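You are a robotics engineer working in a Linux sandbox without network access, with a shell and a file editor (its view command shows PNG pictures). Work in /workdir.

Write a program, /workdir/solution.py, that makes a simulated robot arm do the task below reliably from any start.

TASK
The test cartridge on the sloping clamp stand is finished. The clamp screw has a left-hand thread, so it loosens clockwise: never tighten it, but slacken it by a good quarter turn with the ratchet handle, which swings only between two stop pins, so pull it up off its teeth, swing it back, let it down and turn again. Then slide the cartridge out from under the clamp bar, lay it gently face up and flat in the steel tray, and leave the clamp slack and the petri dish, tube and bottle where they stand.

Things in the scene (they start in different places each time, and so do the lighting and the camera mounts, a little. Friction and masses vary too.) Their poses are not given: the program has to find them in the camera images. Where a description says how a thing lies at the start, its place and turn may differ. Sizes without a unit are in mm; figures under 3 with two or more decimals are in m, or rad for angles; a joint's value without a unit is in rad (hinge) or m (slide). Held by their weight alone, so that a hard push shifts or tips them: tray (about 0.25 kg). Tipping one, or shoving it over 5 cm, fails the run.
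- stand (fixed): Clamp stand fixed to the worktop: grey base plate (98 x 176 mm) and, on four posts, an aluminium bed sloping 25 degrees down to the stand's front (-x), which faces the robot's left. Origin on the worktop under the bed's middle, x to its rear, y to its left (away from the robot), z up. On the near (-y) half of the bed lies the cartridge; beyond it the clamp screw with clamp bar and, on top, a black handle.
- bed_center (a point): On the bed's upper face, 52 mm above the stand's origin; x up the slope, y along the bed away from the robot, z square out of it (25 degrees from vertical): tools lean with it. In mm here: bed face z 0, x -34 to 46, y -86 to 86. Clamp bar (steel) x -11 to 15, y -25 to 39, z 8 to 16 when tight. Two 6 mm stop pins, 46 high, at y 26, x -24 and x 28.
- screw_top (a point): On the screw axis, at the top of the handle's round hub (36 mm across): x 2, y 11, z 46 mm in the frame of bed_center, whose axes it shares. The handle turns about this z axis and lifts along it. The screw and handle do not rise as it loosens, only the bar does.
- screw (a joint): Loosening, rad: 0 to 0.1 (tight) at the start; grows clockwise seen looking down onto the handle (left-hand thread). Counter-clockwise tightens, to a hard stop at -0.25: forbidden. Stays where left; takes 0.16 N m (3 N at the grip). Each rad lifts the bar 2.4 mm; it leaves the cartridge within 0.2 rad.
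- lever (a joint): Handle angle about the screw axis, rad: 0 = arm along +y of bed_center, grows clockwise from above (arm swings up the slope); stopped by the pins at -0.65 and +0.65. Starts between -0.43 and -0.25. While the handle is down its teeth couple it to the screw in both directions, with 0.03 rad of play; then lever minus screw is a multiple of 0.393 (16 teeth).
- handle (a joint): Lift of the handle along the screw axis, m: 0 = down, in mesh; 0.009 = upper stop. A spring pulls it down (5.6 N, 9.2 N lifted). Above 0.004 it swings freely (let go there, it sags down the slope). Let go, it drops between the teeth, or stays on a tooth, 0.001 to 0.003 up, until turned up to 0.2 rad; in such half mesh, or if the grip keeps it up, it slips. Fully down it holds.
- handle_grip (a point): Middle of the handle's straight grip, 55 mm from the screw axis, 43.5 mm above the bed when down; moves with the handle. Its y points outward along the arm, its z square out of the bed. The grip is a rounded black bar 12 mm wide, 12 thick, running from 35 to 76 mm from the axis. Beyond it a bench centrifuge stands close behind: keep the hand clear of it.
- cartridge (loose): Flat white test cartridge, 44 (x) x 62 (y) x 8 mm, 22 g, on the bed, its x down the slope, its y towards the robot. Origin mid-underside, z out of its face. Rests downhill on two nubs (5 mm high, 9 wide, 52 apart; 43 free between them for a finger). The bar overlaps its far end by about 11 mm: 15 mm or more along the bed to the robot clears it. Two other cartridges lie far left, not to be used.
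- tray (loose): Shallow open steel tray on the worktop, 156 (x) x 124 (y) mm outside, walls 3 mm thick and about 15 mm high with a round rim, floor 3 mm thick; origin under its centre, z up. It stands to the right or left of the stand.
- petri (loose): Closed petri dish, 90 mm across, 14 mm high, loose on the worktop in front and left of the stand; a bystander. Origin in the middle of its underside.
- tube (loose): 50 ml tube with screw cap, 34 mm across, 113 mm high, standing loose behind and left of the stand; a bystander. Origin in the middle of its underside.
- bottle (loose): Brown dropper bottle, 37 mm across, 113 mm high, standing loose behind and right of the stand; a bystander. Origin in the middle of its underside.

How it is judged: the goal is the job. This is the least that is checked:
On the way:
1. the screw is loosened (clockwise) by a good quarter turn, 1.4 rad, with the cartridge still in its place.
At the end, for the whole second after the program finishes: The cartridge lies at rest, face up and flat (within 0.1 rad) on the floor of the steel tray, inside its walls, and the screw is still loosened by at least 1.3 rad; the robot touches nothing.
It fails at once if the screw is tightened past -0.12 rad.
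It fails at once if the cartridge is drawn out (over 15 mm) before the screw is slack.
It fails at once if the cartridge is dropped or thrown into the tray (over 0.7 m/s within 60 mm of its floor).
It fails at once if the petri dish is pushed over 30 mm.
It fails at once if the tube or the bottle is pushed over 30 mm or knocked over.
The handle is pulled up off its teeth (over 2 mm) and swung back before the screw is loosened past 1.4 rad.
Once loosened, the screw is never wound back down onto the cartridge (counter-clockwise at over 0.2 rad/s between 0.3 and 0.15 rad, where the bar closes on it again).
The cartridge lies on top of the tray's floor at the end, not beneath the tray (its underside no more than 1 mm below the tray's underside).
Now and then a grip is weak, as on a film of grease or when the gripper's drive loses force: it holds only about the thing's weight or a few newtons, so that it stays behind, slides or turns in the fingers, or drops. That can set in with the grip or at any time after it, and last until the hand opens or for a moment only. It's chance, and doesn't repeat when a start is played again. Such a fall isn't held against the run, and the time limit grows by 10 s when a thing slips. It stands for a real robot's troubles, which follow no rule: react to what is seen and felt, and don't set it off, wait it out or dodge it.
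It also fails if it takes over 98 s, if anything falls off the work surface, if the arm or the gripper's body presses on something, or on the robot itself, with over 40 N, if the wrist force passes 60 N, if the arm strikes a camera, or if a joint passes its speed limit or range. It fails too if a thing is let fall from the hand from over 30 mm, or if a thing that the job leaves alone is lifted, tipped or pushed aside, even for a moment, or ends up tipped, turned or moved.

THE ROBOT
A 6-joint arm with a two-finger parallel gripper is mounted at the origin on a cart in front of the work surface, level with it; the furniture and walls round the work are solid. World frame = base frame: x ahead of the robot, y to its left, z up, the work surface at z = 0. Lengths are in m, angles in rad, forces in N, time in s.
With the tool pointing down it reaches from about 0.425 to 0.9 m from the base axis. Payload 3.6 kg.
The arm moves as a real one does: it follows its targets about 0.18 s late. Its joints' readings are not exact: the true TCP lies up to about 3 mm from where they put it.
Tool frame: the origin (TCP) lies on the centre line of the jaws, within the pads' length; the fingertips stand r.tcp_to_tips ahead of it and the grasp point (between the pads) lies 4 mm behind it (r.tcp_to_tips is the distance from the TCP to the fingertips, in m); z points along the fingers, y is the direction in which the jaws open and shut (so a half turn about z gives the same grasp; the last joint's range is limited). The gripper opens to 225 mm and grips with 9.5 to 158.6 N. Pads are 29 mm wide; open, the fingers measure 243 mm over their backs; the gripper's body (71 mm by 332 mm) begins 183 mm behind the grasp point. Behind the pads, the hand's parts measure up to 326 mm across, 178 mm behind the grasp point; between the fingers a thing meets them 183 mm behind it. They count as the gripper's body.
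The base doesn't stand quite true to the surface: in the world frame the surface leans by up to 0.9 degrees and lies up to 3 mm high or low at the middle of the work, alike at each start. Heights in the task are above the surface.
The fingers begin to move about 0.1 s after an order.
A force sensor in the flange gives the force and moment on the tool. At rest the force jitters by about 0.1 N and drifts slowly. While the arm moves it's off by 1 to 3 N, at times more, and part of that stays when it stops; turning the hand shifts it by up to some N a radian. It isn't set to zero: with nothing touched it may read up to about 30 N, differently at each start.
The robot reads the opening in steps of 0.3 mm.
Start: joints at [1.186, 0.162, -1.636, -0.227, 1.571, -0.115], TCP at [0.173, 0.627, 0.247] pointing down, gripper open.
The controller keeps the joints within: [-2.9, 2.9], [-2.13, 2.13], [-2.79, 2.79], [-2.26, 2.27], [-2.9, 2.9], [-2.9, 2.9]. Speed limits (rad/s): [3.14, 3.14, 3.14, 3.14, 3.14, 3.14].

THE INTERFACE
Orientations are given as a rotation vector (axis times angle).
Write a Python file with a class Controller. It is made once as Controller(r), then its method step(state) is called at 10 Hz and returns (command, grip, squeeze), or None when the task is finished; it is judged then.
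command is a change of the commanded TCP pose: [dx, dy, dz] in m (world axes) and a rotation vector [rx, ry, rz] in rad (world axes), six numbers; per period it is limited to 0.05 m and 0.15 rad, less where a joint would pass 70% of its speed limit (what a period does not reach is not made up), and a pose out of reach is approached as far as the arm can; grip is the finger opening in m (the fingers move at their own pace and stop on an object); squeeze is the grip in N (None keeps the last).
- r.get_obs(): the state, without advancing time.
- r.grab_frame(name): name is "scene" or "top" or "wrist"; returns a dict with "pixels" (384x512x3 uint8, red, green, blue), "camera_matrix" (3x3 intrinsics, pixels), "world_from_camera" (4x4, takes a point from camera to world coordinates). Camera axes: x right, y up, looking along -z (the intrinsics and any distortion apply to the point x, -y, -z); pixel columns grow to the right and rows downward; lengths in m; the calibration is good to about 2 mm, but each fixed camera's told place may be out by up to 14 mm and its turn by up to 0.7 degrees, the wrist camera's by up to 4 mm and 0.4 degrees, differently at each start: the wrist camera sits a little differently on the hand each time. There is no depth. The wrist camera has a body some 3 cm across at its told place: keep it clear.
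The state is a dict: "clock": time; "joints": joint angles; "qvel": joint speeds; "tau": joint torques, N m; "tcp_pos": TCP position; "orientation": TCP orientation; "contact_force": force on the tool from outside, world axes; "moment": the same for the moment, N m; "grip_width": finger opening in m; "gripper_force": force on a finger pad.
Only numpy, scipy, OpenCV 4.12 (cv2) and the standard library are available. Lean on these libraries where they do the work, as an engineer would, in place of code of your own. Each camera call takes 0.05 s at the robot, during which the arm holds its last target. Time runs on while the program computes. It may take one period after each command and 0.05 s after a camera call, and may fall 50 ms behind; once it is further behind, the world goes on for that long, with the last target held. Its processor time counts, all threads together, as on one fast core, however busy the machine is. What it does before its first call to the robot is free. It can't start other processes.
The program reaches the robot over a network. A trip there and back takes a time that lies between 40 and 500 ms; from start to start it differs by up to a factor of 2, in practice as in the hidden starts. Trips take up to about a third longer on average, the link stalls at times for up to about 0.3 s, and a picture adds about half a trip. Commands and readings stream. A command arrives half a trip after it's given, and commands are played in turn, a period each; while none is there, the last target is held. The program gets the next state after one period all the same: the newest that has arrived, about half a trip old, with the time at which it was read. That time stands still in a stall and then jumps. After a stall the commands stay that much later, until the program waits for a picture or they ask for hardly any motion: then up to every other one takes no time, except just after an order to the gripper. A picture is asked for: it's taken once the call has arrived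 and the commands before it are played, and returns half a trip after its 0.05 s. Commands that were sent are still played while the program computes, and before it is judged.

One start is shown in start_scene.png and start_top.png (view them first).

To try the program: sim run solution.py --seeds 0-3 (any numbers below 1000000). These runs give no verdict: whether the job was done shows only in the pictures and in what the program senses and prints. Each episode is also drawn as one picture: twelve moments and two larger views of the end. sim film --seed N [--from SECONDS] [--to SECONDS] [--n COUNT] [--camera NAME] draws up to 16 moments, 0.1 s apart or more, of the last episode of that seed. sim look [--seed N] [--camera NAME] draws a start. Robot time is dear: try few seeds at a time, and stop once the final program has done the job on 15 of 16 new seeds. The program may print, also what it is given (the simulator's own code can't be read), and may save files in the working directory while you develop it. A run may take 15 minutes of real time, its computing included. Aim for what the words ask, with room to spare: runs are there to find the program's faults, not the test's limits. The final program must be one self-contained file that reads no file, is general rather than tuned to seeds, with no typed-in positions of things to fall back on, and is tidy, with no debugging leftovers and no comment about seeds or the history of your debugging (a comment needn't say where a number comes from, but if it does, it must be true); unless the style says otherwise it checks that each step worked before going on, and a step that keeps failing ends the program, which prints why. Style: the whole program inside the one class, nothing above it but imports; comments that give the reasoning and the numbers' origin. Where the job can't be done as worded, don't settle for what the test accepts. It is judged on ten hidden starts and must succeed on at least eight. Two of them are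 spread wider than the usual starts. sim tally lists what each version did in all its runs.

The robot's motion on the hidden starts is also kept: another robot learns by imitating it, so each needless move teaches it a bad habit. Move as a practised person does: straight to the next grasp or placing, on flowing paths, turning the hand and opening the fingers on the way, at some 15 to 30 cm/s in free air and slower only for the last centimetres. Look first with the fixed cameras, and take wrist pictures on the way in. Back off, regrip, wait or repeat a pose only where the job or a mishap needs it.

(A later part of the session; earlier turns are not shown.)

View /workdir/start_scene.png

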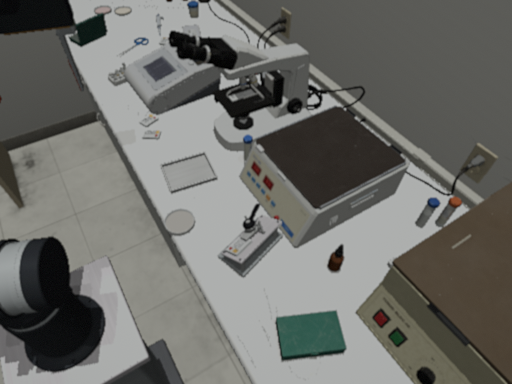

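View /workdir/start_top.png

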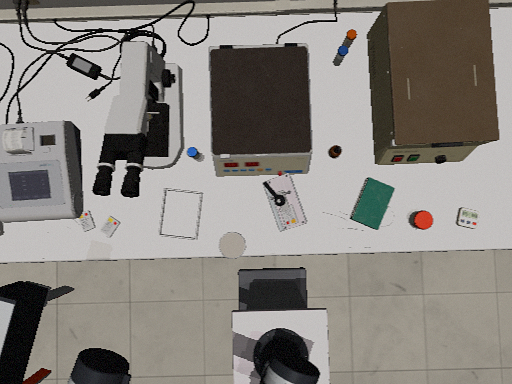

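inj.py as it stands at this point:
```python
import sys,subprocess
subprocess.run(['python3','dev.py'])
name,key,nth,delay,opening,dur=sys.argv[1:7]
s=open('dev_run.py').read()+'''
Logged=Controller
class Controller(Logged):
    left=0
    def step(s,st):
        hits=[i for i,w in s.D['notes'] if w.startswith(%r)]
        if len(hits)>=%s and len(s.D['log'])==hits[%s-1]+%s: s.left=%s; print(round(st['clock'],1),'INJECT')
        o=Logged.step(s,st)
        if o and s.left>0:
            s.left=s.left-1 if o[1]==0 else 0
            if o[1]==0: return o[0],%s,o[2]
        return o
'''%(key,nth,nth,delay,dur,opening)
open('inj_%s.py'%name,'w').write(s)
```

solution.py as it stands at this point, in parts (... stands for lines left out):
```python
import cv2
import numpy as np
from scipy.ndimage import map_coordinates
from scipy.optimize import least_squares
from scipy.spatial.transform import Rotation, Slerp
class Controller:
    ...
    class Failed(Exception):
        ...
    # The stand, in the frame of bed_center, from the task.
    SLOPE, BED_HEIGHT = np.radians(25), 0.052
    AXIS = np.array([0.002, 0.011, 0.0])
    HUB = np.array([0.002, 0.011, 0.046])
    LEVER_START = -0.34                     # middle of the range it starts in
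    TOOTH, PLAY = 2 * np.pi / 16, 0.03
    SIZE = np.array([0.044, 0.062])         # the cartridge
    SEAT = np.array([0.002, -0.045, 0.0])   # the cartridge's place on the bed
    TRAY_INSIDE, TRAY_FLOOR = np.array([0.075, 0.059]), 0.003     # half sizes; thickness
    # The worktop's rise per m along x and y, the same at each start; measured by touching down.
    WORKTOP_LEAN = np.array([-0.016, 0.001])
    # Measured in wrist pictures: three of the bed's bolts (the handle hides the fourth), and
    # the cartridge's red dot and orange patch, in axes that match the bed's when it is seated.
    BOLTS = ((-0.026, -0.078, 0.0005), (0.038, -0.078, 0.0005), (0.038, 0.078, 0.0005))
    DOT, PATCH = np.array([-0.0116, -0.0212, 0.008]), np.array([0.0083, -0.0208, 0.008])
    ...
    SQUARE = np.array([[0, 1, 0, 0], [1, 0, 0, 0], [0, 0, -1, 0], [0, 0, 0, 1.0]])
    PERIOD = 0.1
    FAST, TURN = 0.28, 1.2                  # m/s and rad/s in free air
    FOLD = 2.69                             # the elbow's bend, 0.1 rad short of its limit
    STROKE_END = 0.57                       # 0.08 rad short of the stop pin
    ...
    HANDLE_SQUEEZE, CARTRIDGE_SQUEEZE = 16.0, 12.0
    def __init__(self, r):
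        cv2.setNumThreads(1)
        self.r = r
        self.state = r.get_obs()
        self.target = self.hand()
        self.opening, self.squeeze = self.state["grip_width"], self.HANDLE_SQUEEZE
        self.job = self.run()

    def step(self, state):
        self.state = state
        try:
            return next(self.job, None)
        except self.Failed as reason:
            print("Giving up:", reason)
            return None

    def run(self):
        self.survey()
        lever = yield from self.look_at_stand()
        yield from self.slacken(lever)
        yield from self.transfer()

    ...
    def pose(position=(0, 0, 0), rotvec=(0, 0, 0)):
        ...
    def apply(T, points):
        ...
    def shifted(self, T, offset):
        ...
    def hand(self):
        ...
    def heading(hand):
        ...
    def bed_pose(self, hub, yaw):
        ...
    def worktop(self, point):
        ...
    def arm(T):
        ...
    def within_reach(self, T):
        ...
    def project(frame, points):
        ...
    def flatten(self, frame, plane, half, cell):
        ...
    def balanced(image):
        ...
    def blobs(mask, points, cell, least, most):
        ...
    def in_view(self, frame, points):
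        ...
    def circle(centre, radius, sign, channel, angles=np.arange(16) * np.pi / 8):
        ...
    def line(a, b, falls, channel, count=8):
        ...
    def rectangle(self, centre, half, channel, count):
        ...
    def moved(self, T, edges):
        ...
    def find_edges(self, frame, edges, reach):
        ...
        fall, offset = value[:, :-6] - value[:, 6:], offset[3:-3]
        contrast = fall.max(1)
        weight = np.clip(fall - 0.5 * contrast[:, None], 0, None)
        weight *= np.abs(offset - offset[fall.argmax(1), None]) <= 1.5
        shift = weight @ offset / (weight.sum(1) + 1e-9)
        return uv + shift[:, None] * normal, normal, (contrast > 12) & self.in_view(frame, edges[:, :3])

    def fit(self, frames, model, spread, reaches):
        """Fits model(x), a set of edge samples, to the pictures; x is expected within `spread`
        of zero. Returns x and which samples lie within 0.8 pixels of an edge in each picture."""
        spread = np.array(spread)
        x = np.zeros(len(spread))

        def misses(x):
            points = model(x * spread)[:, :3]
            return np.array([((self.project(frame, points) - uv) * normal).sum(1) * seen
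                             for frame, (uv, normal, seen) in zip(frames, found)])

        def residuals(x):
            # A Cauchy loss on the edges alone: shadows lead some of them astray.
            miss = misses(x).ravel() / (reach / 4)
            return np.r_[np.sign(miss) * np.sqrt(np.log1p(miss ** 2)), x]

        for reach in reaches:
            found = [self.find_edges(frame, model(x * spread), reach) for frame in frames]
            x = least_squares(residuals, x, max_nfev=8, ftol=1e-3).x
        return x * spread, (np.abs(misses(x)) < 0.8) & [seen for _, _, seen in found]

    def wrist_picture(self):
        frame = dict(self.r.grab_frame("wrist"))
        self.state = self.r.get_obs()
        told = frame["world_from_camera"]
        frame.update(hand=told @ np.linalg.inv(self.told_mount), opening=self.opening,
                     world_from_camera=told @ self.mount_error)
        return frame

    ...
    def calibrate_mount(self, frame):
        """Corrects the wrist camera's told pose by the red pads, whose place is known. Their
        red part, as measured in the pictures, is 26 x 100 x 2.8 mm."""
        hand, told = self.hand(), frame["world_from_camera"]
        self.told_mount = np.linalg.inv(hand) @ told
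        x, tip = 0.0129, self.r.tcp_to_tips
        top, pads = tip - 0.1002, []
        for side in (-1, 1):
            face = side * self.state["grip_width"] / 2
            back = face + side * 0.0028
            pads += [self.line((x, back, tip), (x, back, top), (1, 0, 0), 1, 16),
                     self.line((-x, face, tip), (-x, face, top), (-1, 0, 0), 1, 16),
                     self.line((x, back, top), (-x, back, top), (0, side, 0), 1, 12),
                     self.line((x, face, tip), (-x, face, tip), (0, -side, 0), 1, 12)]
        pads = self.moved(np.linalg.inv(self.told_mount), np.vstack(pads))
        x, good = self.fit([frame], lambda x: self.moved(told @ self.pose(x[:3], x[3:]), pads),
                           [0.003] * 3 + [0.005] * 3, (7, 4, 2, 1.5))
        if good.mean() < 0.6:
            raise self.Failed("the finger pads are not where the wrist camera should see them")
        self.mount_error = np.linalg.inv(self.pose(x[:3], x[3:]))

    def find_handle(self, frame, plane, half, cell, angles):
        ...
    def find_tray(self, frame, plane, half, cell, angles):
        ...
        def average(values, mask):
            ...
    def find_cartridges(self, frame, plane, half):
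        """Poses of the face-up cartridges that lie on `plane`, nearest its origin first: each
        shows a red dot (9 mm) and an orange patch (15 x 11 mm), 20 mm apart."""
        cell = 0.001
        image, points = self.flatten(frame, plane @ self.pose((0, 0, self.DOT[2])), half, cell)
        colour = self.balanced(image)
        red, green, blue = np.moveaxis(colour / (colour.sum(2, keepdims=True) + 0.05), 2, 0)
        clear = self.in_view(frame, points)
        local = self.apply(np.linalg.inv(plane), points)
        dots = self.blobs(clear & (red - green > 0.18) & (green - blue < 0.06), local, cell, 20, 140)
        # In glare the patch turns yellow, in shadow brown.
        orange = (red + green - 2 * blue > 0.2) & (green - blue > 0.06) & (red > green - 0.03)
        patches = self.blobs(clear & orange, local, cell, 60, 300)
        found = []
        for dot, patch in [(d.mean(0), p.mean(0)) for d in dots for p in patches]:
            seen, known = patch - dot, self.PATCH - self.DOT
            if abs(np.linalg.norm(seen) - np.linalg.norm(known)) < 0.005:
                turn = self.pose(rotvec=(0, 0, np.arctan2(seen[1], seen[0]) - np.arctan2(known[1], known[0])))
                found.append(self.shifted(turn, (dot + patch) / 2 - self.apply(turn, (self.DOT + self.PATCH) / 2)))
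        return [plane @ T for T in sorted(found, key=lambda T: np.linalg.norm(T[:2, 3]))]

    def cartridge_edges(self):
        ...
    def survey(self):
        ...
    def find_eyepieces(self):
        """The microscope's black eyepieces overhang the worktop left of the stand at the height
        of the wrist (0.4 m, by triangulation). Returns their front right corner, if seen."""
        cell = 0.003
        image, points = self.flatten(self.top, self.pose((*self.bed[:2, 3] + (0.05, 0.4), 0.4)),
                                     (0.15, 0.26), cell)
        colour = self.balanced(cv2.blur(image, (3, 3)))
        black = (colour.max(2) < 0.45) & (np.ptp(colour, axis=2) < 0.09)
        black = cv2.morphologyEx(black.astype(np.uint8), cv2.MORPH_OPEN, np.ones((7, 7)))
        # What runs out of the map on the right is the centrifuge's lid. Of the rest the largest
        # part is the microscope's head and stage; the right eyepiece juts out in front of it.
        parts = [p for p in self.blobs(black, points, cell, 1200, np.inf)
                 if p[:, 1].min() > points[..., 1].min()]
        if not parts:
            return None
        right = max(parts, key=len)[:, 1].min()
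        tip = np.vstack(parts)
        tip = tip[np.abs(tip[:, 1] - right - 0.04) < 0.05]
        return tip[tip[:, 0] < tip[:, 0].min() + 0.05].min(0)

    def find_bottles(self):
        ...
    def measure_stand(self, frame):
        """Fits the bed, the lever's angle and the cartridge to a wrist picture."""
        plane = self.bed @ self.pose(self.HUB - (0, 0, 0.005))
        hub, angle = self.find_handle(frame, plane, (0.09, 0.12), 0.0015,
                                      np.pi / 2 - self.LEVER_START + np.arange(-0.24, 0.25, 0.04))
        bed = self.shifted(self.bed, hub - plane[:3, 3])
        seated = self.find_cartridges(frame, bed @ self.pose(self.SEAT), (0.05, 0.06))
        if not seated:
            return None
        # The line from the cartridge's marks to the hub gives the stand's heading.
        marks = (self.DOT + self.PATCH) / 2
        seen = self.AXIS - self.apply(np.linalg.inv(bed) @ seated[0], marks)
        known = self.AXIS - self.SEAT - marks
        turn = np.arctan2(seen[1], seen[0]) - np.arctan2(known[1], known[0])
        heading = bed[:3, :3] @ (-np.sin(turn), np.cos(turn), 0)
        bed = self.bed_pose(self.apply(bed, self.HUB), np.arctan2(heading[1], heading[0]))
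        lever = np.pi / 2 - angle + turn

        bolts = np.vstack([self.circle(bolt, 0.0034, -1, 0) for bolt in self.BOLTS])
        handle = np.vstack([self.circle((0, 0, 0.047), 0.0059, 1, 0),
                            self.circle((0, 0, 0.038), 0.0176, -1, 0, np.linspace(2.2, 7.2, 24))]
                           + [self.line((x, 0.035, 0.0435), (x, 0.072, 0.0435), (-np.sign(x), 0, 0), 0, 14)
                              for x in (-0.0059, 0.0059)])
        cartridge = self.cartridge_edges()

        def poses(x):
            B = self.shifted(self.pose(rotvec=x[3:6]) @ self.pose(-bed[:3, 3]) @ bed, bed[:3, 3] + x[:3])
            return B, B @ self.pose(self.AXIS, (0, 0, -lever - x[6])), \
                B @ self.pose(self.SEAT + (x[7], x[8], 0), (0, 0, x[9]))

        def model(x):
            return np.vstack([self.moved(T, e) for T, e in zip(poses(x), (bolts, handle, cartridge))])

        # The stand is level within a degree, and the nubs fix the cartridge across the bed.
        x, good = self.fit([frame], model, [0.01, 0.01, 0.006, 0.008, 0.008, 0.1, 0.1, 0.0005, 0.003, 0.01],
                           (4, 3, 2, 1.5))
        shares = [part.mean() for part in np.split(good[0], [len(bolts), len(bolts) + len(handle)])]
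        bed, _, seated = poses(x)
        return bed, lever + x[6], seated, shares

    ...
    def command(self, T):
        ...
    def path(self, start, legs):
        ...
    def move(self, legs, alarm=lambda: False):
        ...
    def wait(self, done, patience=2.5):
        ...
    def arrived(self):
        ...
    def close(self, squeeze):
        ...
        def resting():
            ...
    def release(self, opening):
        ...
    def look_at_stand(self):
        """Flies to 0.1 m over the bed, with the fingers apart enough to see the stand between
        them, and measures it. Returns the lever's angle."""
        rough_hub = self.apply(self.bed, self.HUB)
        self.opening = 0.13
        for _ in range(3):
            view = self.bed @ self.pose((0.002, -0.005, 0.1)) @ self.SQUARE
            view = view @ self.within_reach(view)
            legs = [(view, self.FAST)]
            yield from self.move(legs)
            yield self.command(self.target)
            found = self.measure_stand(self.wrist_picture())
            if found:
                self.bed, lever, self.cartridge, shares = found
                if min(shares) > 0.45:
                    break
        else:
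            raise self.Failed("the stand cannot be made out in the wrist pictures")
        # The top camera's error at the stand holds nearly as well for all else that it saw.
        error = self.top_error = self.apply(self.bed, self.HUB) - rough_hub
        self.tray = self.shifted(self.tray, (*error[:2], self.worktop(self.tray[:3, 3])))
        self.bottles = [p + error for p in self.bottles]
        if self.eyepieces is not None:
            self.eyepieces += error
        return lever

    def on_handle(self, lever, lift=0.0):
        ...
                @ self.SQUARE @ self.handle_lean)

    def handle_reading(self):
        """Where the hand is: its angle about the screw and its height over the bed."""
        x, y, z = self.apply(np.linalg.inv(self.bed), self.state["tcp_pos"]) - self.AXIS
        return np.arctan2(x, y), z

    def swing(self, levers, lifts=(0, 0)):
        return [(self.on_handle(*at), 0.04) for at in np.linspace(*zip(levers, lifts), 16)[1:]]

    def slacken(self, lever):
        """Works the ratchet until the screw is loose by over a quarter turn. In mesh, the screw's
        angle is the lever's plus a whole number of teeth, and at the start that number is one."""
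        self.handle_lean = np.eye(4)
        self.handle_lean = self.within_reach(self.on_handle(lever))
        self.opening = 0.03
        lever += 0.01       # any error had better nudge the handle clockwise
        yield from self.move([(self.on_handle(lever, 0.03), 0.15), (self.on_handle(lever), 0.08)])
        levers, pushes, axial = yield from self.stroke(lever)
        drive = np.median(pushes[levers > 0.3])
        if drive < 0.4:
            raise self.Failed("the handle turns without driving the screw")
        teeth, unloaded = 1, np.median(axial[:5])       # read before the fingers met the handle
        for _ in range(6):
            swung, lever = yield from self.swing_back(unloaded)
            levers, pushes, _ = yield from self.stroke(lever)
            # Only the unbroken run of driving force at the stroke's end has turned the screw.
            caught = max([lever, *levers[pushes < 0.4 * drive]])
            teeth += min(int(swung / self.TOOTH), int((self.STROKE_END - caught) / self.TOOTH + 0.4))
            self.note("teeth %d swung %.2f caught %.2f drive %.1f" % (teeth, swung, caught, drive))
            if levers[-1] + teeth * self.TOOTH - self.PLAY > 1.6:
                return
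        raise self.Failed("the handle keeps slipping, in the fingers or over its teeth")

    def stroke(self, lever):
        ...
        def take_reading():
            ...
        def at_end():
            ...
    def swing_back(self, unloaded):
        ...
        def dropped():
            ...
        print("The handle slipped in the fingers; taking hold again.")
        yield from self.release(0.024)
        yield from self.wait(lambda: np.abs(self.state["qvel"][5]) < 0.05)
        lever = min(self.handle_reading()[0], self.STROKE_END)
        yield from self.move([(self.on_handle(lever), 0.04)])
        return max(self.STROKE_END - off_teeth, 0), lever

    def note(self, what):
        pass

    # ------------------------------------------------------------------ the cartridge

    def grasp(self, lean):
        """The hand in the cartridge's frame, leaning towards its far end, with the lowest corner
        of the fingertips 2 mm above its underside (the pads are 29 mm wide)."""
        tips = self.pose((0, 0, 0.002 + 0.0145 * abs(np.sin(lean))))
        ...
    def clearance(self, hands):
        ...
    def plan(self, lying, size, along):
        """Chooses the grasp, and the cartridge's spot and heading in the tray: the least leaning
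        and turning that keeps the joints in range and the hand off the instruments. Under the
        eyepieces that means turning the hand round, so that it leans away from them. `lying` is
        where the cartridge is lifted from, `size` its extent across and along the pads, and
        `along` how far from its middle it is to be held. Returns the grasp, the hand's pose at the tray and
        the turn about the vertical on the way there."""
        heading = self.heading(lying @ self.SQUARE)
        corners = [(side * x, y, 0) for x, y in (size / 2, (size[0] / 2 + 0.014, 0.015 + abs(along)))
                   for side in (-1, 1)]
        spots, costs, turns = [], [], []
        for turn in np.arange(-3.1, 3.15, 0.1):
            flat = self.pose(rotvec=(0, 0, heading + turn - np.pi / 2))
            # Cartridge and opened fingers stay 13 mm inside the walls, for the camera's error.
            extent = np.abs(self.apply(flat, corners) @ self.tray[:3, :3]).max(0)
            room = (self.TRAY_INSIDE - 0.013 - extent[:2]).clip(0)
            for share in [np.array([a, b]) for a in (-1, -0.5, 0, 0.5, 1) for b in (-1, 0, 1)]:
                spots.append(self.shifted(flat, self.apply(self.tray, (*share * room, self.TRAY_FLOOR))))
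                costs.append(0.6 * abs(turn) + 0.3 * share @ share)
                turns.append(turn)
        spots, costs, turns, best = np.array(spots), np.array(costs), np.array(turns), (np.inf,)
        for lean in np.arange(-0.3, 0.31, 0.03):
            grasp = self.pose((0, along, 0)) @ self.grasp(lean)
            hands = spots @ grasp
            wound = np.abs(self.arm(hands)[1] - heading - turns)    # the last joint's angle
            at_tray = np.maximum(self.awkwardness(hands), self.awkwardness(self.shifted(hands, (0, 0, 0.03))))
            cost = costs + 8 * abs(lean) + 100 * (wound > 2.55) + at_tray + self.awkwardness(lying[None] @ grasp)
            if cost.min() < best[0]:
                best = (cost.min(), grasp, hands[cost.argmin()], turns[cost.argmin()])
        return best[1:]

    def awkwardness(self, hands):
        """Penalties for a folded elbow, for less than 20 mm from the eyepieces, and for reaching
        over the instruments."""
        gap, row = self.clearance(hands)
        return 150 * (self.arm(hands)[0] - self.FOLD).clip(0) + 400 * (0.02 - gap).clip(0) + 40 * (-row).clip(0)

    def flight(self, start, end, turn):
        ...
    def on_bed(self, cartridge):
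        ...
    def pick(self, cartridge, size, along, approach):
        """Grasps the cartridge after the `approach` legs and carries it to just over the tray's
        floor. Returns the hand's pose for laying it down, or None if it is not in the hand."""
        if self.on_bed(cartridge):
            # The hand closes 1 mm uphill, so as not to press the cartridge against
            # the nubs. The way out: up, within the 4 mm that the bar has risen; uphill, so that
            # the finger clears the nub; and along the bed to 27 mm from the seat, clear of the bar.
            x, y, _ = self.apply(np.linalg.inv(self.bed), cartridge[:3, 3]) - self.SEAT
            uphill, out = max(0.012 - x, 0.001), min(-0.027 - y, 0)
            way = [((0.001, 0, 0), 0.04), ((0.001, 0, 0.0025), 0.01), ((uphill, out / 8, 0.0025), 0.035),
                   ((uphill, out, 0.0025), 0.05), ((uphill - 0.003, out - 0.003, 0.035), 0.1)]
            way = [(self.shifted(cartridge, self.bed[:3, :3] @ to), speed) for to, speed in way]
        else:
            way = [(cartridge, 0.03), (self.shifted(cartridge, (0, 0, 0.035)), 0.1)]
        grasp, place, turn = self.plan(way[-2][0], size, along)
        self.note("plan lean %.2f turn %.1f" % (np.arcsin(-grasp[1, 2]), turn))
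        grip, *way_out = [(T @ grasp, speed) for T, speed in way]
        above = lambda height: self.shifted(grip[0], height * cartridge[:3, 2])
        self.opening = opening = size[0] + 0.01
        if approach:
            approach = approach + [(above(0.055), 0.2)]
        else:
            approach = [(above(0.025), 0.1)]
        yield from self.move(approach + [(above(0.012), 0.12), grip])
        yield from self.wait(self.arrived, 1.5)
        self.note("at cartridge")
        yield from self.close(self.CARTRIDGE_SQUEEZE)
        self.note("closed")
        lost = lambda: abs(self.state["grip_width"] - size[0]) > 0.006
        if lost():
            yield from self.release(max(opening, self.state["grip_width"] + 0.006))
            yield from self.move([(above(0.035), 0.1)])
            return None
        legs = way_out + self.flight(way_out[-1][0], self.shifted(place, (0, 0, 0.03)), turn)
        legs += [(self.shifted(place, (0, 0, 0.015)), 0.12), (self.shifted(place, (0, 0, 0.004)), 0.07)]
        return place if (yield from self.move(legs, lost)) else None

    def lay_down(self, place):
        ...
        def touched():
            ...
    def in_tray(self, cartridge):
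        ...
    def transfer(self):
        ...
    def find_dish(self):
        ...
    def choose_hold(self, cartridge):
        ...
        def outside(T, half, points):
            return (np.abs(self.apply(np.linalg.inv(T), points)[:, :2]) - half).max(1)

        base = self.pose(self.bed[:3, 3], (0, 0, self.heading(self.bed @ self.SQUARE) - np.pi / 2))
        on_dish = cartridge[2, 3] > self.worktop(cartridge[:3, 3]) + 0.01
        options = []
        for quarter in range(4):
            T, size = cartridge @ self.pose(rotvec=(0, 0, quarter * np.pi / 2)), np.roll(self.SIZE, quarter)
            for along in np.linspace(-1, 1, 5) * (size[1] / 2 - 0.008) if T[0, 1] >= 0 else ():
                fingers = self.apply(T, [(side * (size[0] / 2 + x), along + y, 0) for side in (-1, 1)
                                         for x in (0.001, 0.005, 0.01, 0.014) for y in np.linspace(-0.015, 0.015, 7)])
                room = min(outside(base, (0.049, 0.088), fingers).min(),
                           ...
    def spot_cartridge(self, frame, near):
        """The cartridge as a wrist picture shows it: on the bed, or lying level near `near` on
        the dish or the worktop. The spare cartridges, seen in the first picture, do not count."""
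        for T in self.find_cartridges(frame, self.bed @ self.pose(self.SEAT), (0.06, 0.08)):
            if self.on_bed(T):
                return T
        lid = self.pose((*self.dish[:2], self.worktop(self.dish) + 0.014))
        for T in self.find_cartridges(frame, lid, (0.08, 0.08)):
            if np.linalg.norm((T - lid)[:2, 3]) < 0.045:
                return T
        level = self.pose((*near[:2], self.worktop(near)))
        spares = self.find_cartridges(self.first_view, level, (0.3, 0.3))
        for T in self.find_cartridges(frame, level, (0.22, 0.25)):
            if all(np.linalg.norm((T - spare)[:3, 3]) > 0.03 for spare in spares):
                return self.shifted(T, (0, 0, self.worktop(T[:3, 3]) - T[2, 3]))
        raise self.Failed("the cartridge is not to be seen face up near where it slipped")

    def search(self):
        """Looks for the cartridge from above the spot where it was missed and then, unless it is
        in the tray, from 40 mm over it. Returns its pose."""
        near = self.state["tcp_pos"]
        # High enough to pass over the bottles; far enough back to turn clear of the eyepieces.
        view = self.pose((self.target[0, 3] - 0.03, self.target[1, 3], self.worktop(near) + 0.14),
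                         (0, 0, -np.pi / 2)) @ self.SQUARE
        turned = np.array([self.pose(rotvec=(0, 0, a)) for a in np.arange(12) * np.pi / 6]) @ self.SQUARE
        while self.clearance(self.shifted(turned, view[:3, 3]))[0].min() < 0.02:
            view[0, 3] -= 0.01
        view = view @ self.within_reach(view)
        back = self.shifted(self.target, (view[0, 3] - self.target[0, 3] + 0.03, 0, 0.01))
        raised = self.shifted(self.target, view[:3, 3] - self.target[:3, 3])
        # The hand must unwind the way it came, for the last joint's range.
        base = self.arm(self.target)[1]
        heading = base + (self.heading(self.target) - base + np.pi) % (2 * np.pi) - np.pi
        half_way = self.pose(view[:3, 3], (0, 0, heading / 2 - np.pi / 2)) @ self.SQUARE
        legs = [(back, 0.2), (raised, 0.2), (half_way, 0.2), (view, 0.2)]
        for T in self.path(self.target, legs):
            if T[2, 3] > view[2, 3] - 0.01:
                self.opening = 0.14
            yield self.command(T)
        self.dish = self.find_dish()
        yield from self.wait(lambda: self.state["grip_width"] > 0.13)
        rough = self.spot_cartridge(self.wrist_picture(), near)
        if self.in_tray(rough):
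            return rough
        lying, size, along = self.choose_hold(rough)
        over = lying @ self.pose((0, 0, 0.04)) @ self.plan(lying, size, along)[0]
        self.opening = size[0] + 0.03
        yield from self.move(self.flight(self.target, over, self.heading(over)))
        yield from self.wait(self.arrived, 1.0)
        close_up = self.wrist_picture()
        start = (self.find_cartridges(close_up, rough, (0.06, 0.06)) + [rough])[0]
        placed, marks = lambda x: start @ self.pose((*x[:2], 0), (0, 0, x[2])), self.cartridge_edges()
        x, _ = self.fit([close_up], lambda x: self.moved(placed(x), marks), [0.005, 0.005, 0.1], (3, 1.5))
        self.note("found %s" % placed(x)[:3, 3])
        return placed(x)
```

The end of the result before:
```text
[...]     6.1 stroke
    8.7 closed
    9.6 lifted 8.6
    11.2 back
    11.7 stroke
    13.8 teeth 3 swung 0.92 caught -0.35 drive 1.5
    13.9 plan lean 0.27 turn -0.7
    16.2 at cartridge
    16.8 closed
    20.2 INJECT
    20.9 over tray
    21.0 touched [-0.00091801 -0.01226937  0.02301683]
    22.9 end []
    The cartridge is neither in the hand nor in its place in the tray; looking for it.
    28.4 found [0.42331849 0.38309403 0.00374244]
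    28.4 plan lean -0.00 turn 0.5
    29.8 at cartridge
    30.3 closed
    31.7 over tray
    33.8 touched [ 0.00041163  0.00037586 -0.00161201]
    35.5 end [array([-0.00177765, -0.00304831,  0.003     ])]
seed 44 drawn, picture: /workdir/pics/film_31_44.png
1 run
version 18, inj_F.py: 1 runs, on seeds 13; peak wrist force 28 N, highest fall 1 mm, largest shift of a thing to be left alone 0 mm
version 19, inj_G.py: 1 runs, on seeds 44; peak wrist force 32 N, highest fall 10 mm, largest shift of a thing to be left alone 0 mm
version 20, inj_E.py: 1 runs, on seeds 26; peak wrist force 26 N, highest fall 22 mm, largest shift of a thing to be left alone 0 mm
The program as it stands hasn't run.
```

```bash
cd /workdir && python3 - <<'E'
import pickle,cv2,numpy as np
out=[]
for f in ['d/run_1799221969942.pkl','d/run_1799221969562.pkl','d/run_1799221969900.pkl']:
    D=pickle.load(open(f,'rb'))
    fr=[x[1]['pixels'] for x in D['frames'] if x[0]=='wrist'][2:]
    fr=(fr+[np.zeros_like(fr[0])]*4)[:4]
    out.append(np.hstack(fr))
cv2.imwrite('v.png',np.vstack(out)[...,::-1])
E
sim film --seed 13 --from 16.8 --to 19 --n 12 --camera wrist
```

View /workdir/v.png

```text
picture: /workdir/pics/part_3_13.png
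```

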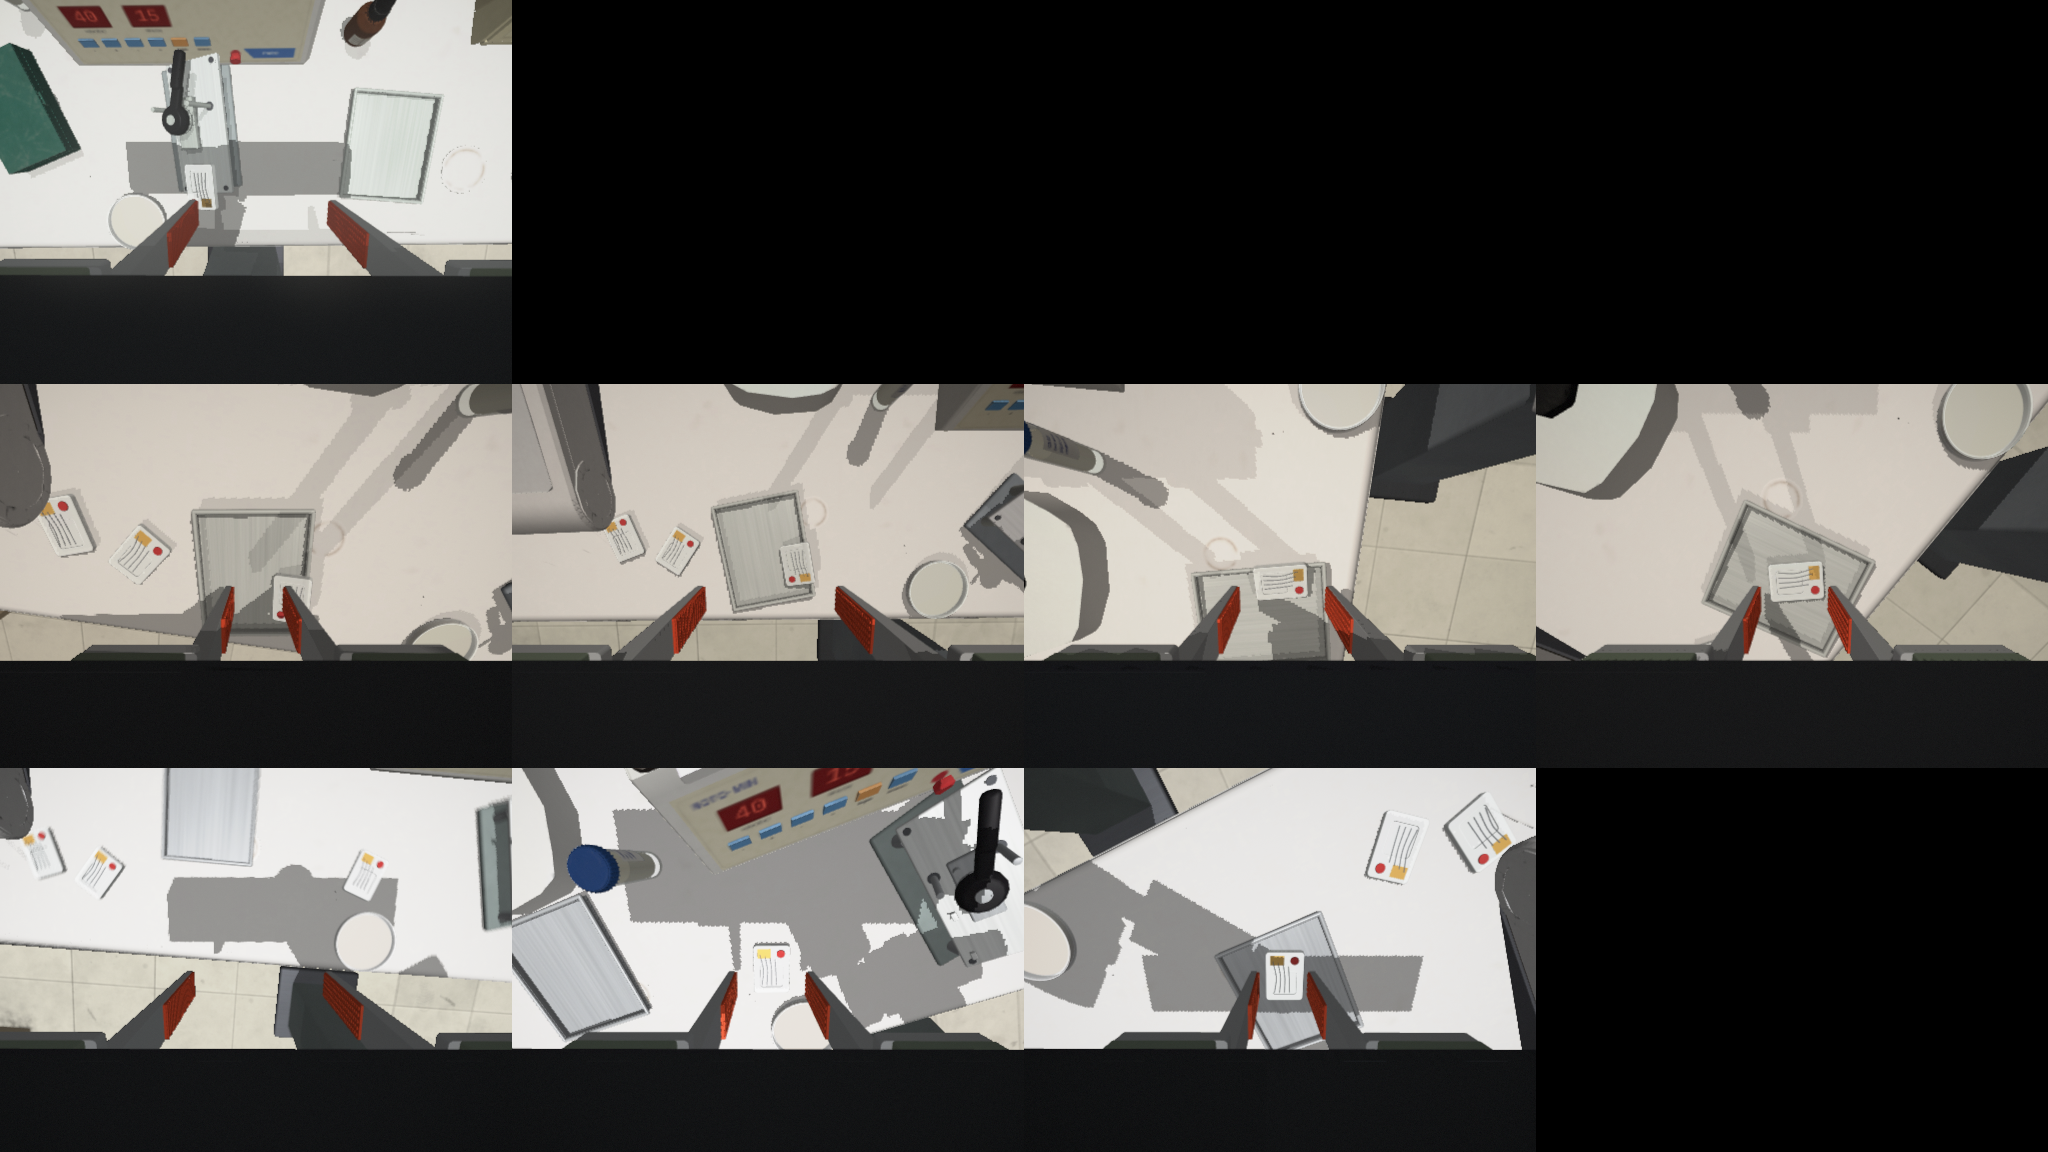

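```bash
cd /workdir && python3 - <<'E'
s=open('solution.py').read()
a=s.index('    def search(self):'); b=s.index('        if self.in_tray(rough):')
s=s[:a]+'''    def rise_to_look(self, view):
        """Backs out from under the eyepieces, rises, turns to `view` and opens the fingers wide."""
        back = self.shifted(self.target, (min(view[0, 3] - self.target[0, 3] + 0.03, 0), 0, 0.01))
        raised = self.shifted(self.target, view[:3, 3] - self.target[:3, 3])
        # The hand must unwind the way it came, for the last joint's range.
        base = self.arm(self.target)[1]
        heading = base + (self.heading(self.target) - base + np.pi) % (2 * np.pi) - np.pi
        half_way = self.pose(view[:3, 3], (0, 0, heading / 2 - np.pi / 2)) @ self.SQUARE
        for T in self.path(self.target, [(T, 0.2) for T in (back, raised, half_way, view)]):
            if T[2, 3] > view[2, 3] - 0.01:
                self.opening = 0.14
            yield self.command(T)
        yield from self.wait(lambda: self.state["grip_width"] > 0.13)

    def lookout(self, x, y):
        """A pose from which to look down on (x, y): high enough to pass over the bottles, and
        far enough back to turn clear of the eyepieces."""
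        view = self.pose((x - 0.03, y, self.worktop(np.array([x, y])) + 0.14), (0, 0, -np.pi / 2)) @ self.SQUARE
        turned = np.array([self.pose(rotvec=(0, 0, a)) for a in np.arange(12) * np.pi / 6]) @ self.SQUARE
        while self.clearance(self.shifted(turned, view[:3, 3]))[0].min() < 0.02:
            view[0, 3] -= 0.01
        return view @ self.within_reach(view)

    def search(self):
        """Looks for the cartridge from above the spot where it was missed and then, unless it is
        in the tray, from 40 mm over it. Returns its pose."""
        x, y, _ = near = self.state["tcp_pos"]
        yield from self.rise_to_look(self.lookout(x, y))
        self.dish = self.find_dish()
        rough = self.spot_cartridge(self.wrist_picture(), near)
        if rough is None:
            # A finger may hide it: look once more, from further back along the way it came.
            yield from self.move([(self.lookout(x, y + np.copysign(0.07, self.bed[1, 3] - y)), 0.2)])
            yield from self.wait(self.arrived, 1.0)
            rough = self.spot_cartridge(self.wrist_picture(), near)
        if rough is None:
            raise self.Failed("the cartridge is not to be seen face up near where it slipped")
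'''+s[b:]
old='''        raise self.Failed("the cartridge is not to be seen face up near where it slipped")

    def rise'''
assert old in s
s=s.replace(old,'''        return None

    def rise''')
open('solution.py','w').write(s)
E
python3 inj.py F closed 2 13 0.047 2; python3 inj.py E closed 2 17 0.047 2; python3 inj.py G closed 2 44 0.047 2
sim run inj_E.py --seeds 14 > oA 2>&1 & sim run inj_F.py --seeds 13 > oB 2>&1 & sim run inj_G.py --seeds 28 > oC 2>&1; wait; tail -n 30 oA oB oC; sim tally | tail -4
```

```text
==> oA <==
seed 14: ran (23.64 s, 0.97 s of it while the program computed)
  peaks (forces smoothed over 0.04 s; joint_speed as a share of its limit): {'wrist_N': 27.68, 'joint_speed': 0.32}
  printed:
    /workdir/d/run_1799222057464.pkl
    stand [ 0.516  -0.0168  0.0543] yaw 0.370 lever -0.308 [ 0.0027 -0.0444] [1.   0.96 1.  ] mount [-0.0013  0.0005 -0.0034]
    5.8 stroke
    8.1 closed
    8.9 lifted 8.0
    10.5 back
    11.0 stroke
    12.9 teeth 3 swung 0.92 caught -0.35 drive 1.3
    13.0 plan lean -0.00 turn 0.4
    15.2 at cartridge
    15.7 closed
    17.4 INJECT
    The cartridge is neither in the hand nor in its place in the tray; looking for it.
    Giving up: the cartridge is not to be seen face up near where it slipped
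seed 14 drawn, picture: /workdir/pics/film_33_14.png
1 run

==> oB <==
seed 13: ran (32.08 s, 0.85 s of it while the program computed)
  peaks (forces smoothed over 0.04 s; joint_speed as a share of its limit): {'wrist_N': 28.66, 'joint_speed': 0.29}
  printed:
    /workdir/d/run_1799222057077.pkl
    stand [0.5175 0.0419 0.0539] yaw 0.101 lever -0.313 [ 0.0029 -0.0429] [1.   0.99 1.  ] mount [-0.0018 -0.0007 -0.0048]
    5.6 stroke
    8.2 closed
    9.2 lifted 8.5
    10.8 back
    11.3 stroke
    13.4 teeth 3 swung 0.92 caught -0.34 drive 1.5
    13.5 plan lean -0.00 turn 0.0
    15.7 at cartridge
    16.2 closed
    17.5 INJECT
    The cartridge is neither in the hand nor in its place in the tray; looking for it.
    22.9 found [0.44184399 0.03241585 0.05621254]
    22.9 plan lean -0.00 turn 0.0
    24.2 at cartridge
    24.7 closed
    27.6 over tray
    29.0 touched [0.00041553 0.00013348 0.00082091]
    30.7 end [array([-0.00026423, -0.00055661,  0.003     ])]
seed 13 drawn, picture: /workdir/pics/film_34_13.png
1 run

==> oC <==
seed 28: ran (22.34 s, 0.53 s of it while the program computed)
  peaks (forces smoothed over 0.04 s; joint_speed as a share of its limit): {'wrist_N': 22.76, 'joint_speed': 0.27}
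  printed:
    /workdir/d/run_1799222057725.pkl
    stand [0.5164 0.0455 0.0538] yaw -0.005 lever -0.313 [ 0.0029 -0.0454] [1. 1. 1.] mount [ 0.0021 -0.0019 -0.0024]
    5.2 stroke
    7.4 closed
    8.3 lifted 8.4
    9.9 back
    10.4 stroke
    12.4 teeth 3 swung 0.92 caught -0.32 drive 1.5
    12.5 plan lean -0.00 turn 0.0
    14.6 at cartridge
    15.0 closed
    18.3 over tray
    19.4 INJECT
    19.6 touched [0.00038454 0.00012402 0.00072457]
    21.0 end [array([ 8.83900236e-05, -7.55938676e-04,  3.00000000e-03])]
seed 28 drawn, picture: /workdir/pics/film_35_28.png
1 run
version 21, inj_G.py: 1 runs, on seeds 28; peak wrist force 23 N, highest fall 0 mm, largest shift of a thing to be left alone 0 mm
version 22, inj_E.py: 1 runs, on seeds 14; peak wrist force 28 N, highest fall 16 mm, largest shift of a thing to be left alone 0 mm
version 23, inj_F.py: 1 runs, on seeds 13; peak wrist force 29 N, highest fall 0 mm, largest shift of a thing to be left alone 0 mm
The program as it stands hasn't run.
```

```bash
cd /workdir && python3 - <<'E'
import pickle,cv2,numpy as np
D=pickle.load(open('d/run_1799222057464.pkl','rb'))
fr=[x[1]['pixels'] for x in D['frames'] if x[0]=='wrist'][2:]
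cv2.imwrite('v.png',cv2.resize(np.hstack(fr)[...,::-1],None,fx=2,fy=2))
E
```

View /workdir/v.png

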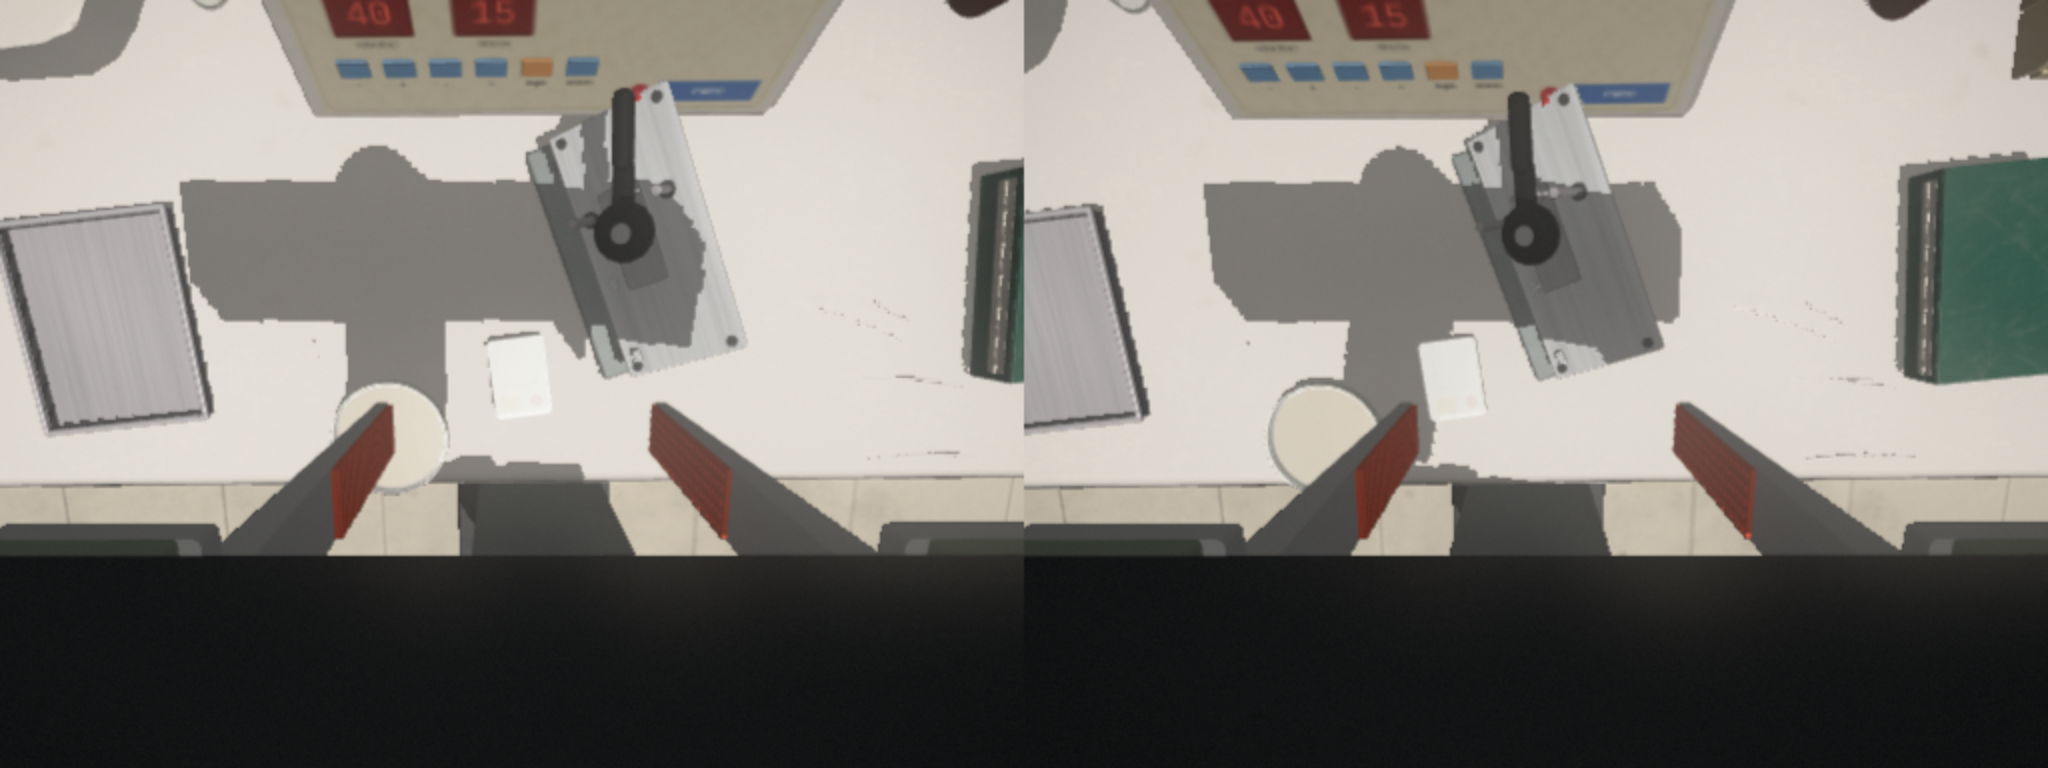

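```bash
cd /workdir && cp solution.py with_notes.py && sed -i "s#/workdir/solution.py#/workdir/with_notes.py#" dev.py && python3 - <<'E'
import re
s=open('solution.py').read()
s=s.replace('''    def note(self, what):
        pass

''','')
s=re.sub(r'\n *self\.note\(.*\)(?=\n)','',s)
def rep(a,b):
    global s
    assert s.count(a)==1,(s.count(a),a)
    s=s.replace(a,b)
rep("# the cartridge's place on the bed","# its place: 11 mm of it under the bar, centred on it")
rep('''        self.job = self.run()
''','''        self.handle_lean = np.eye(4)        # none, unless the stand proves close to the robot
        self.job = self.run()
''')
rep('''        self.handle_lean = np.eye(4)
        self.handle_lean = self.within''','''        self.handle_lean = self.within''')
rep('''        yield from self.slacken(lever)
        yield from self.transfer()
''','''        screw = yield from self.slacken(lever)
        yield from self.transfer()
        print(f"Done: the screw is slackened to about {screw:.1f} rad and the cartridge lies in the tray.")
''')
rep('''angle is the lever's plus a whole number of teeth, and at the start that number is one."""''',
'''angle is the lever's plus a whole number of teeth, and at the start that number is one.
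        Returns the screw's angle, reckoned that way."""''')
rep('''            if levers[-1] + teeth * self.TOOTH - self.PLAY > 1.6:
                return
''','''            screw = levers[-1] + teeth * self.TOOTH - self.PLAY
            if screw > 1.6:     # 1.4 rad on top of the start's 0.1 at most, and 0.1 to spare
                return screw
''')
# one picture per fit
rep('def fit(self, frames, model','def fit(self, frame, model')
rep('''to the pictures; x is expected within `spread`
        of zero. Returns x and which samples lie within 0.8 pixels of an edge in each picture."""''',
'''to the picture; x is expected within `spread`
        of zero. Each pass seeks the edges within the next of `reaches`. Returns x and which
        samples lie within 0.8 pixels of an edge."""''')
rep('''            points = model(x * spread)[:, :3]
            return np.array([((self.project(frame, points) - uv) * normal).sum(1) * seen
                             for frame, (uv, normal, seen) in zip(frames, found)])
''','''            return ((self.project(frame, model(x * spread)[:, :3]) - uv) * normal).sum(1) * seen
''')
rep('misses(x).ravel()','misses(x)')
rep('found = [self.find_edges(frame, model(x * spread), reach) for frame in frames]','uv, normal, seen = self.find_edges(frame, model(x * spread), reach)')
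rep('& [seen for _, _, seen in found]','& seen')
s=s.replace('self.fit([frame],','self.fit(frame,').replace('self.fit([close_up],','self.fit(close_up,')
rep('np.split(good[0],','np.split(good,')
rep('''"""Fits the bed, the lever's angle and the cartridge to a wrist picture."""''',
'''"""Fits the bed, the lever's angle and the cartridge to a wrist picture. Returns them, or
        None unless the bolts, the handle and the cartridge's marks all show where they should."""''')
rep('''        shares = [part.mean() for part in np.split(good, [len(bolts), len(bolts) + len(handle)])]
        bed, _, seated = poses(x)
        return bed, lever + x[6], seated, shares
''','''        if min(part.mean() for part in np.split(good, [len(bolts), len(bolts) + len(handle)])) < 0.45:
            return None
        bed, _, seated = poses(x)
        return bed, lever + x[6], seated
''')
rep('''        for _ in range(3):
            view = self.bed @ self.pose((0.002, -0.005, 0.1)) @ self.SQUARE
            view = view @ self.within_reach(view)
            legs = [(view, self.FAST)]
            yield from self.move(legs)
            yield self.command(self.target)
            found = self.measure_stand(self.wrist_picture())
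            if found:
                self.bed, lever, self.cartridge, shares = found
                if min(shares) > 0.45:
                    break
        else:
            raise self.Failed("the stand cannot be made out in the wrist pictures")
''','''        for aside in (0, 0.015, -0.015):    # should a picture fail, glare and shadow differ nearby
            view = self.bed @ self.pose((0.002 + aside, -0.005, 0.1)) @ self.SQUARE
            yield from self.move([(view @ self.within_reach(view), self.FAST)])
            yield self.command(self.target)
            found = self.measure_stand(self.wrist_picture())
            if found:
                break
        else:
            raise self.Failed("the stand cannot be made out in the wrist pictures")
        self.bed, lever, self.cartridge = found
''')
rep('''        `along` how far from its middle it is to be held. Returns the grasp, the hand's pose at the tray and
        the turn about the vertical on the way there."""''','''        `along` how far from its middle it is to be held. Returns the grasp, the hand's pose at
        the tray and the turn about the vertical on the way there."""''')
rep('''            # The hand closes 1 mm uphill, so as not to press the cartridge against
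            # the nubs. The way out: up, within the 4 mm that the bar has risen; uphill, so that
            # the finger clears the nub; and along the bed to 27 mm from the seat, clear of the bar.
''','''            # The hand closes 1 mm uphill, so as not to press the cartridge against the nubs.
            # The way out: up, within the 4 mm that the bar has risen; uphill, so that the finger
            # clears the nub; and along the bed to 27 mm from the seat, clear of the bar.
''')
rep('''The spare cartridges, seen in the first picture, do not count."""''','''The spares, seen in the first picture, do not count."""''')
rep('''    def wrist_picture(self):
''','''    def wrist_picture(self):
        """A wrist picture with the camera's pose corrected, and the hand's pose when it was taken."""
''')
rep('''    def swing(self, levers, lifts=(0, 0)):
''','''    def swing(self, levers, lifts=(0, 0)):
        """Legs along the handle's arc, from the first lever angle and lift to the second."""
''')
open('solution.py','w').write(s)
E
python3 -m pyflakes solution.py 2>&1 | head; awk 'length>110{print FNR": "length}' solution.py; grep -n "note\|seed" solution.py
python3 - <<'E'
import ast,re
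s=open('/workdir/solution.py').read();t=ast.parse(s)
print([type(n).__name__ for n in t.body])
c=t.body[-1]
for n in c.body:
    names=[n.name] if hasattr(n,'name') else [x.id for tg in getattr(n,'targets',[]) for x in ast.walk(tg) if isinstance(x,ast.Name)]
    for k in names:
        if not re.search(r'self\.%s\b'%k,s): print('unused',k)
E
grep -n tcp_to_tips o* probe*.py | head -3
```

```text
329: 115
670: 113
679: 112
838: 118
882: 112
['Import', 'Import', 'ImportFrom', 'ImportFrom', 'ImportFrom', 'ClassDef']
unused __init__
unused step
probe0.py:5:        print([a for a in dir(r) if not a.startswith('_')], r.tcp_to_tips)
probe3.py:153:        p = eye + (p - eye) * (self.r.tcp_to_tips - eye[2]) / (p[..., 2:] - eye[2])
probe3.py:233:        x, tip = 0.0129, self.r.tcp_to_tips
```

```bash
cd /workdir && grep -n "tcp_to_tips" t5.py t4.py t6.py; python3 - <<'E'
s=open('solution.py').read()
def rep(a,b):
    global s
    assert s.count(a)==1,(s.count(a),a)
    s=s.replace(a,b)
rep('''                found.append(self.shifted(turn, (dot + patch) / 2 - self.apply(turn, (self.DOT + self.PATCH) / 2)))
''','''                origin = (dot + patch) / 2 - self.apply(turn, (self.DOT + self.PATCH) / 2)
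                found.append(self.shifted(turn, origin))
''')
rep('''            cost = costs + 8 * abs(lean) + 100 * (wound > 2.55) + at_tray + self.awkwardness(lying[None] @ grasp)
''','''            at_pick = self.awkwardness(lying[None] @ grasp)
            cost = costs + 8 * abs(lean) + 100 * (wound > 2.55) + at_tray + at_pick
''')
rep('''        return 150 * (self.arm(hands)[0] - self.FOLD).clip(0) + 400 * (0.02 - gap).clip(0) + 40 * (-row).clip(0)
''','''        folded = self.arm(hands)[0] - self.FOLD
        return 150 * folded.clip(0) + 400 * (0.02 - gap).clip(0) + 40 * (-row).clip(0)
''')
rep('''for x in (0.001, 0.005, 0.01, 0.014) for y in np.linspace(-0.015, 0.015, 7)])''','''for x in (0.001, 0.005, 0.01, 0.014)
                                         for y in np.linspace(-0.015, 0.015, 7)])''')
rep('''        view = self.pose((x - 0.03, y, self.worktop(np.array([x, y])) + 0.14), (0, 0, -np.pi / 2)) @ self.SQUARE
''','''        height = self.worktop(np.array([x, y])) + 0.14
        view = self.pose((x - 0.03, y, height), (0, 0, -np.pi / 2)) @ self.SQUARE
''')
open('solution.py','w').write(s)
E
for r in 100-101 102-103 104-105 106-107; do sim run solution.py --seeds $r > f_$r 2>&1 & done; wait; cat f_10*; sim tally | tail -3
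```

```text
t5.py:6:    c=Controller.__new__(Controller);c.r=type('R',(),{'tcp_to_tips':.008});c.bed,c.tray,c.eyepieces,c.bottles,c.told_mount=bed,tray,eye,bot,mount
t4.py:6:    tcp_to_tips=.008
t6.py:12:        tcp_to_tips=.008;k=-1
seed 100: ran (23.55 s, 0.9 s of it while the program computed)
  peaks (forces smoothed over 0.04 s; joint_speed as a share of its limit): {'wrist_N': 31.78, 'joint_speed': 0.27}
  printed:
    Done: the screw is slackened to about 1.7 rad and the cartridge lies in the tray.
seed 101: ran (22.93 s, 0.64 s of it while the program computed)
  peaks (forces smoothed over 0.04 s; joint_speed as a share of its limit): {'wrist_N': 21.97, 'joint_speed': 0.31}
  printed:
    Done: the screw is slackened to about 1.7 rad and the cartridge lies in the tray.
seed 100 drawn, picture: /workdir/pics/film_42_100.png
seed 101 drawn, picture: /workdir/pics/film_42_101.png
2 run
seed 102: ran (23.72 s, 0.48 s of it while the program computed)
  peaks (forces smoothed over 0.04 s; joint_speed as a share of its limit): {'wrist_N': 28.88, 'joint_speed': 0.31}
  printed:
    Done: the screw is slackened to about 1.7 rad and the cartridge lies in the tray.
seed 103: ran (21.27 s, 0.68 s of it while the program computed)
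  peaks (forces smoothed over 0.04 s; joint_speed as a share of its limit): {'wrist_N': 28.14, 'joint_speed': 0.28}
  printed:
    The cartridge is neither in the hand nor in its place in the tray; looking for it.
    Giving up: the fingers have no room beside the cartridge where it fell
seed 102 drawn, picture: /workdir/pics/film_37_102.png
seed 103 drawn, picture: /workdir/pics/film_37_103.png
2 run
seed 104: ran (31.17 s, 0.66 s of it while the program computed)
  peaks (forces smoothed over 0.04 s; joint_speed as a share of its limit): {'wrist_N': 29.39, 'joint_speed': 0.29}
  printed:
    The cartridge is neither in the hand nor in its place in the tray; looking for it.
    Done: the screw is slackened to about 1.6 rad and the cartridge lies in the tray.
seed 105: ran (26.27 s, 0.81 s of it while the program computed)
  peaks (forces smoothed over 0.04 s; joint_speed as a share of its limit): {'wrist_N': 27.37, 'joint_speed': 0.41}
  printed:
    Done: the screw is slackened to about 1.7 rad and the cartridge lies in the tray.
seed 104 drawn, picture: /workdir/pics/film_40_104.png
seed 105 drawn, picture: /workdir/pics/film_40_105.png
2 run
seed 106: ran (7.92 s, 0.63 s of it while the program computed)
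  peaks (forces smoothed over 0.04 s; joint_speed as a share of its limit): {'wrist_N': 3.54, 'joint_speed': 0.16}
  printed:
    Giving up: the stand cannot be made out in the wrist pictures
seed 107: ran (23.42 s, 0.57 s of it while the program computed)
  peaks (forces smoothed over 0.04 s; joint_speed as a share of its limit): {'wrist_N': 19.15, 'joint_speed': 0.31}
  printed:
    Done: the screw is slackened to about 1.7 rad and the cartridge lies in the tray.
seed 106 drawn, picture: /workdir/pics/film_43_106.png
seed 107 drawn, picture: /workdir/pics/film_43_107.png
2 run
version 22, inj_E.py: 1 runs, on seeds 14; peak wrist force 28 N, highest fall 16 mm, largest shift of a thing to be left alone 0 mm
version 23, inj_F.py: 1 runs, on seeds 13; peak wrist force 29 N, highest fall 0 mm, largest shift of a thing to be left alone 0 mm
version 24, solution.py as it stands: 8 runs, on seeds 100-107; peak wrist force 32 N, highest fall 0 mm, largest shift of a thing to be left alone 0 mm
```

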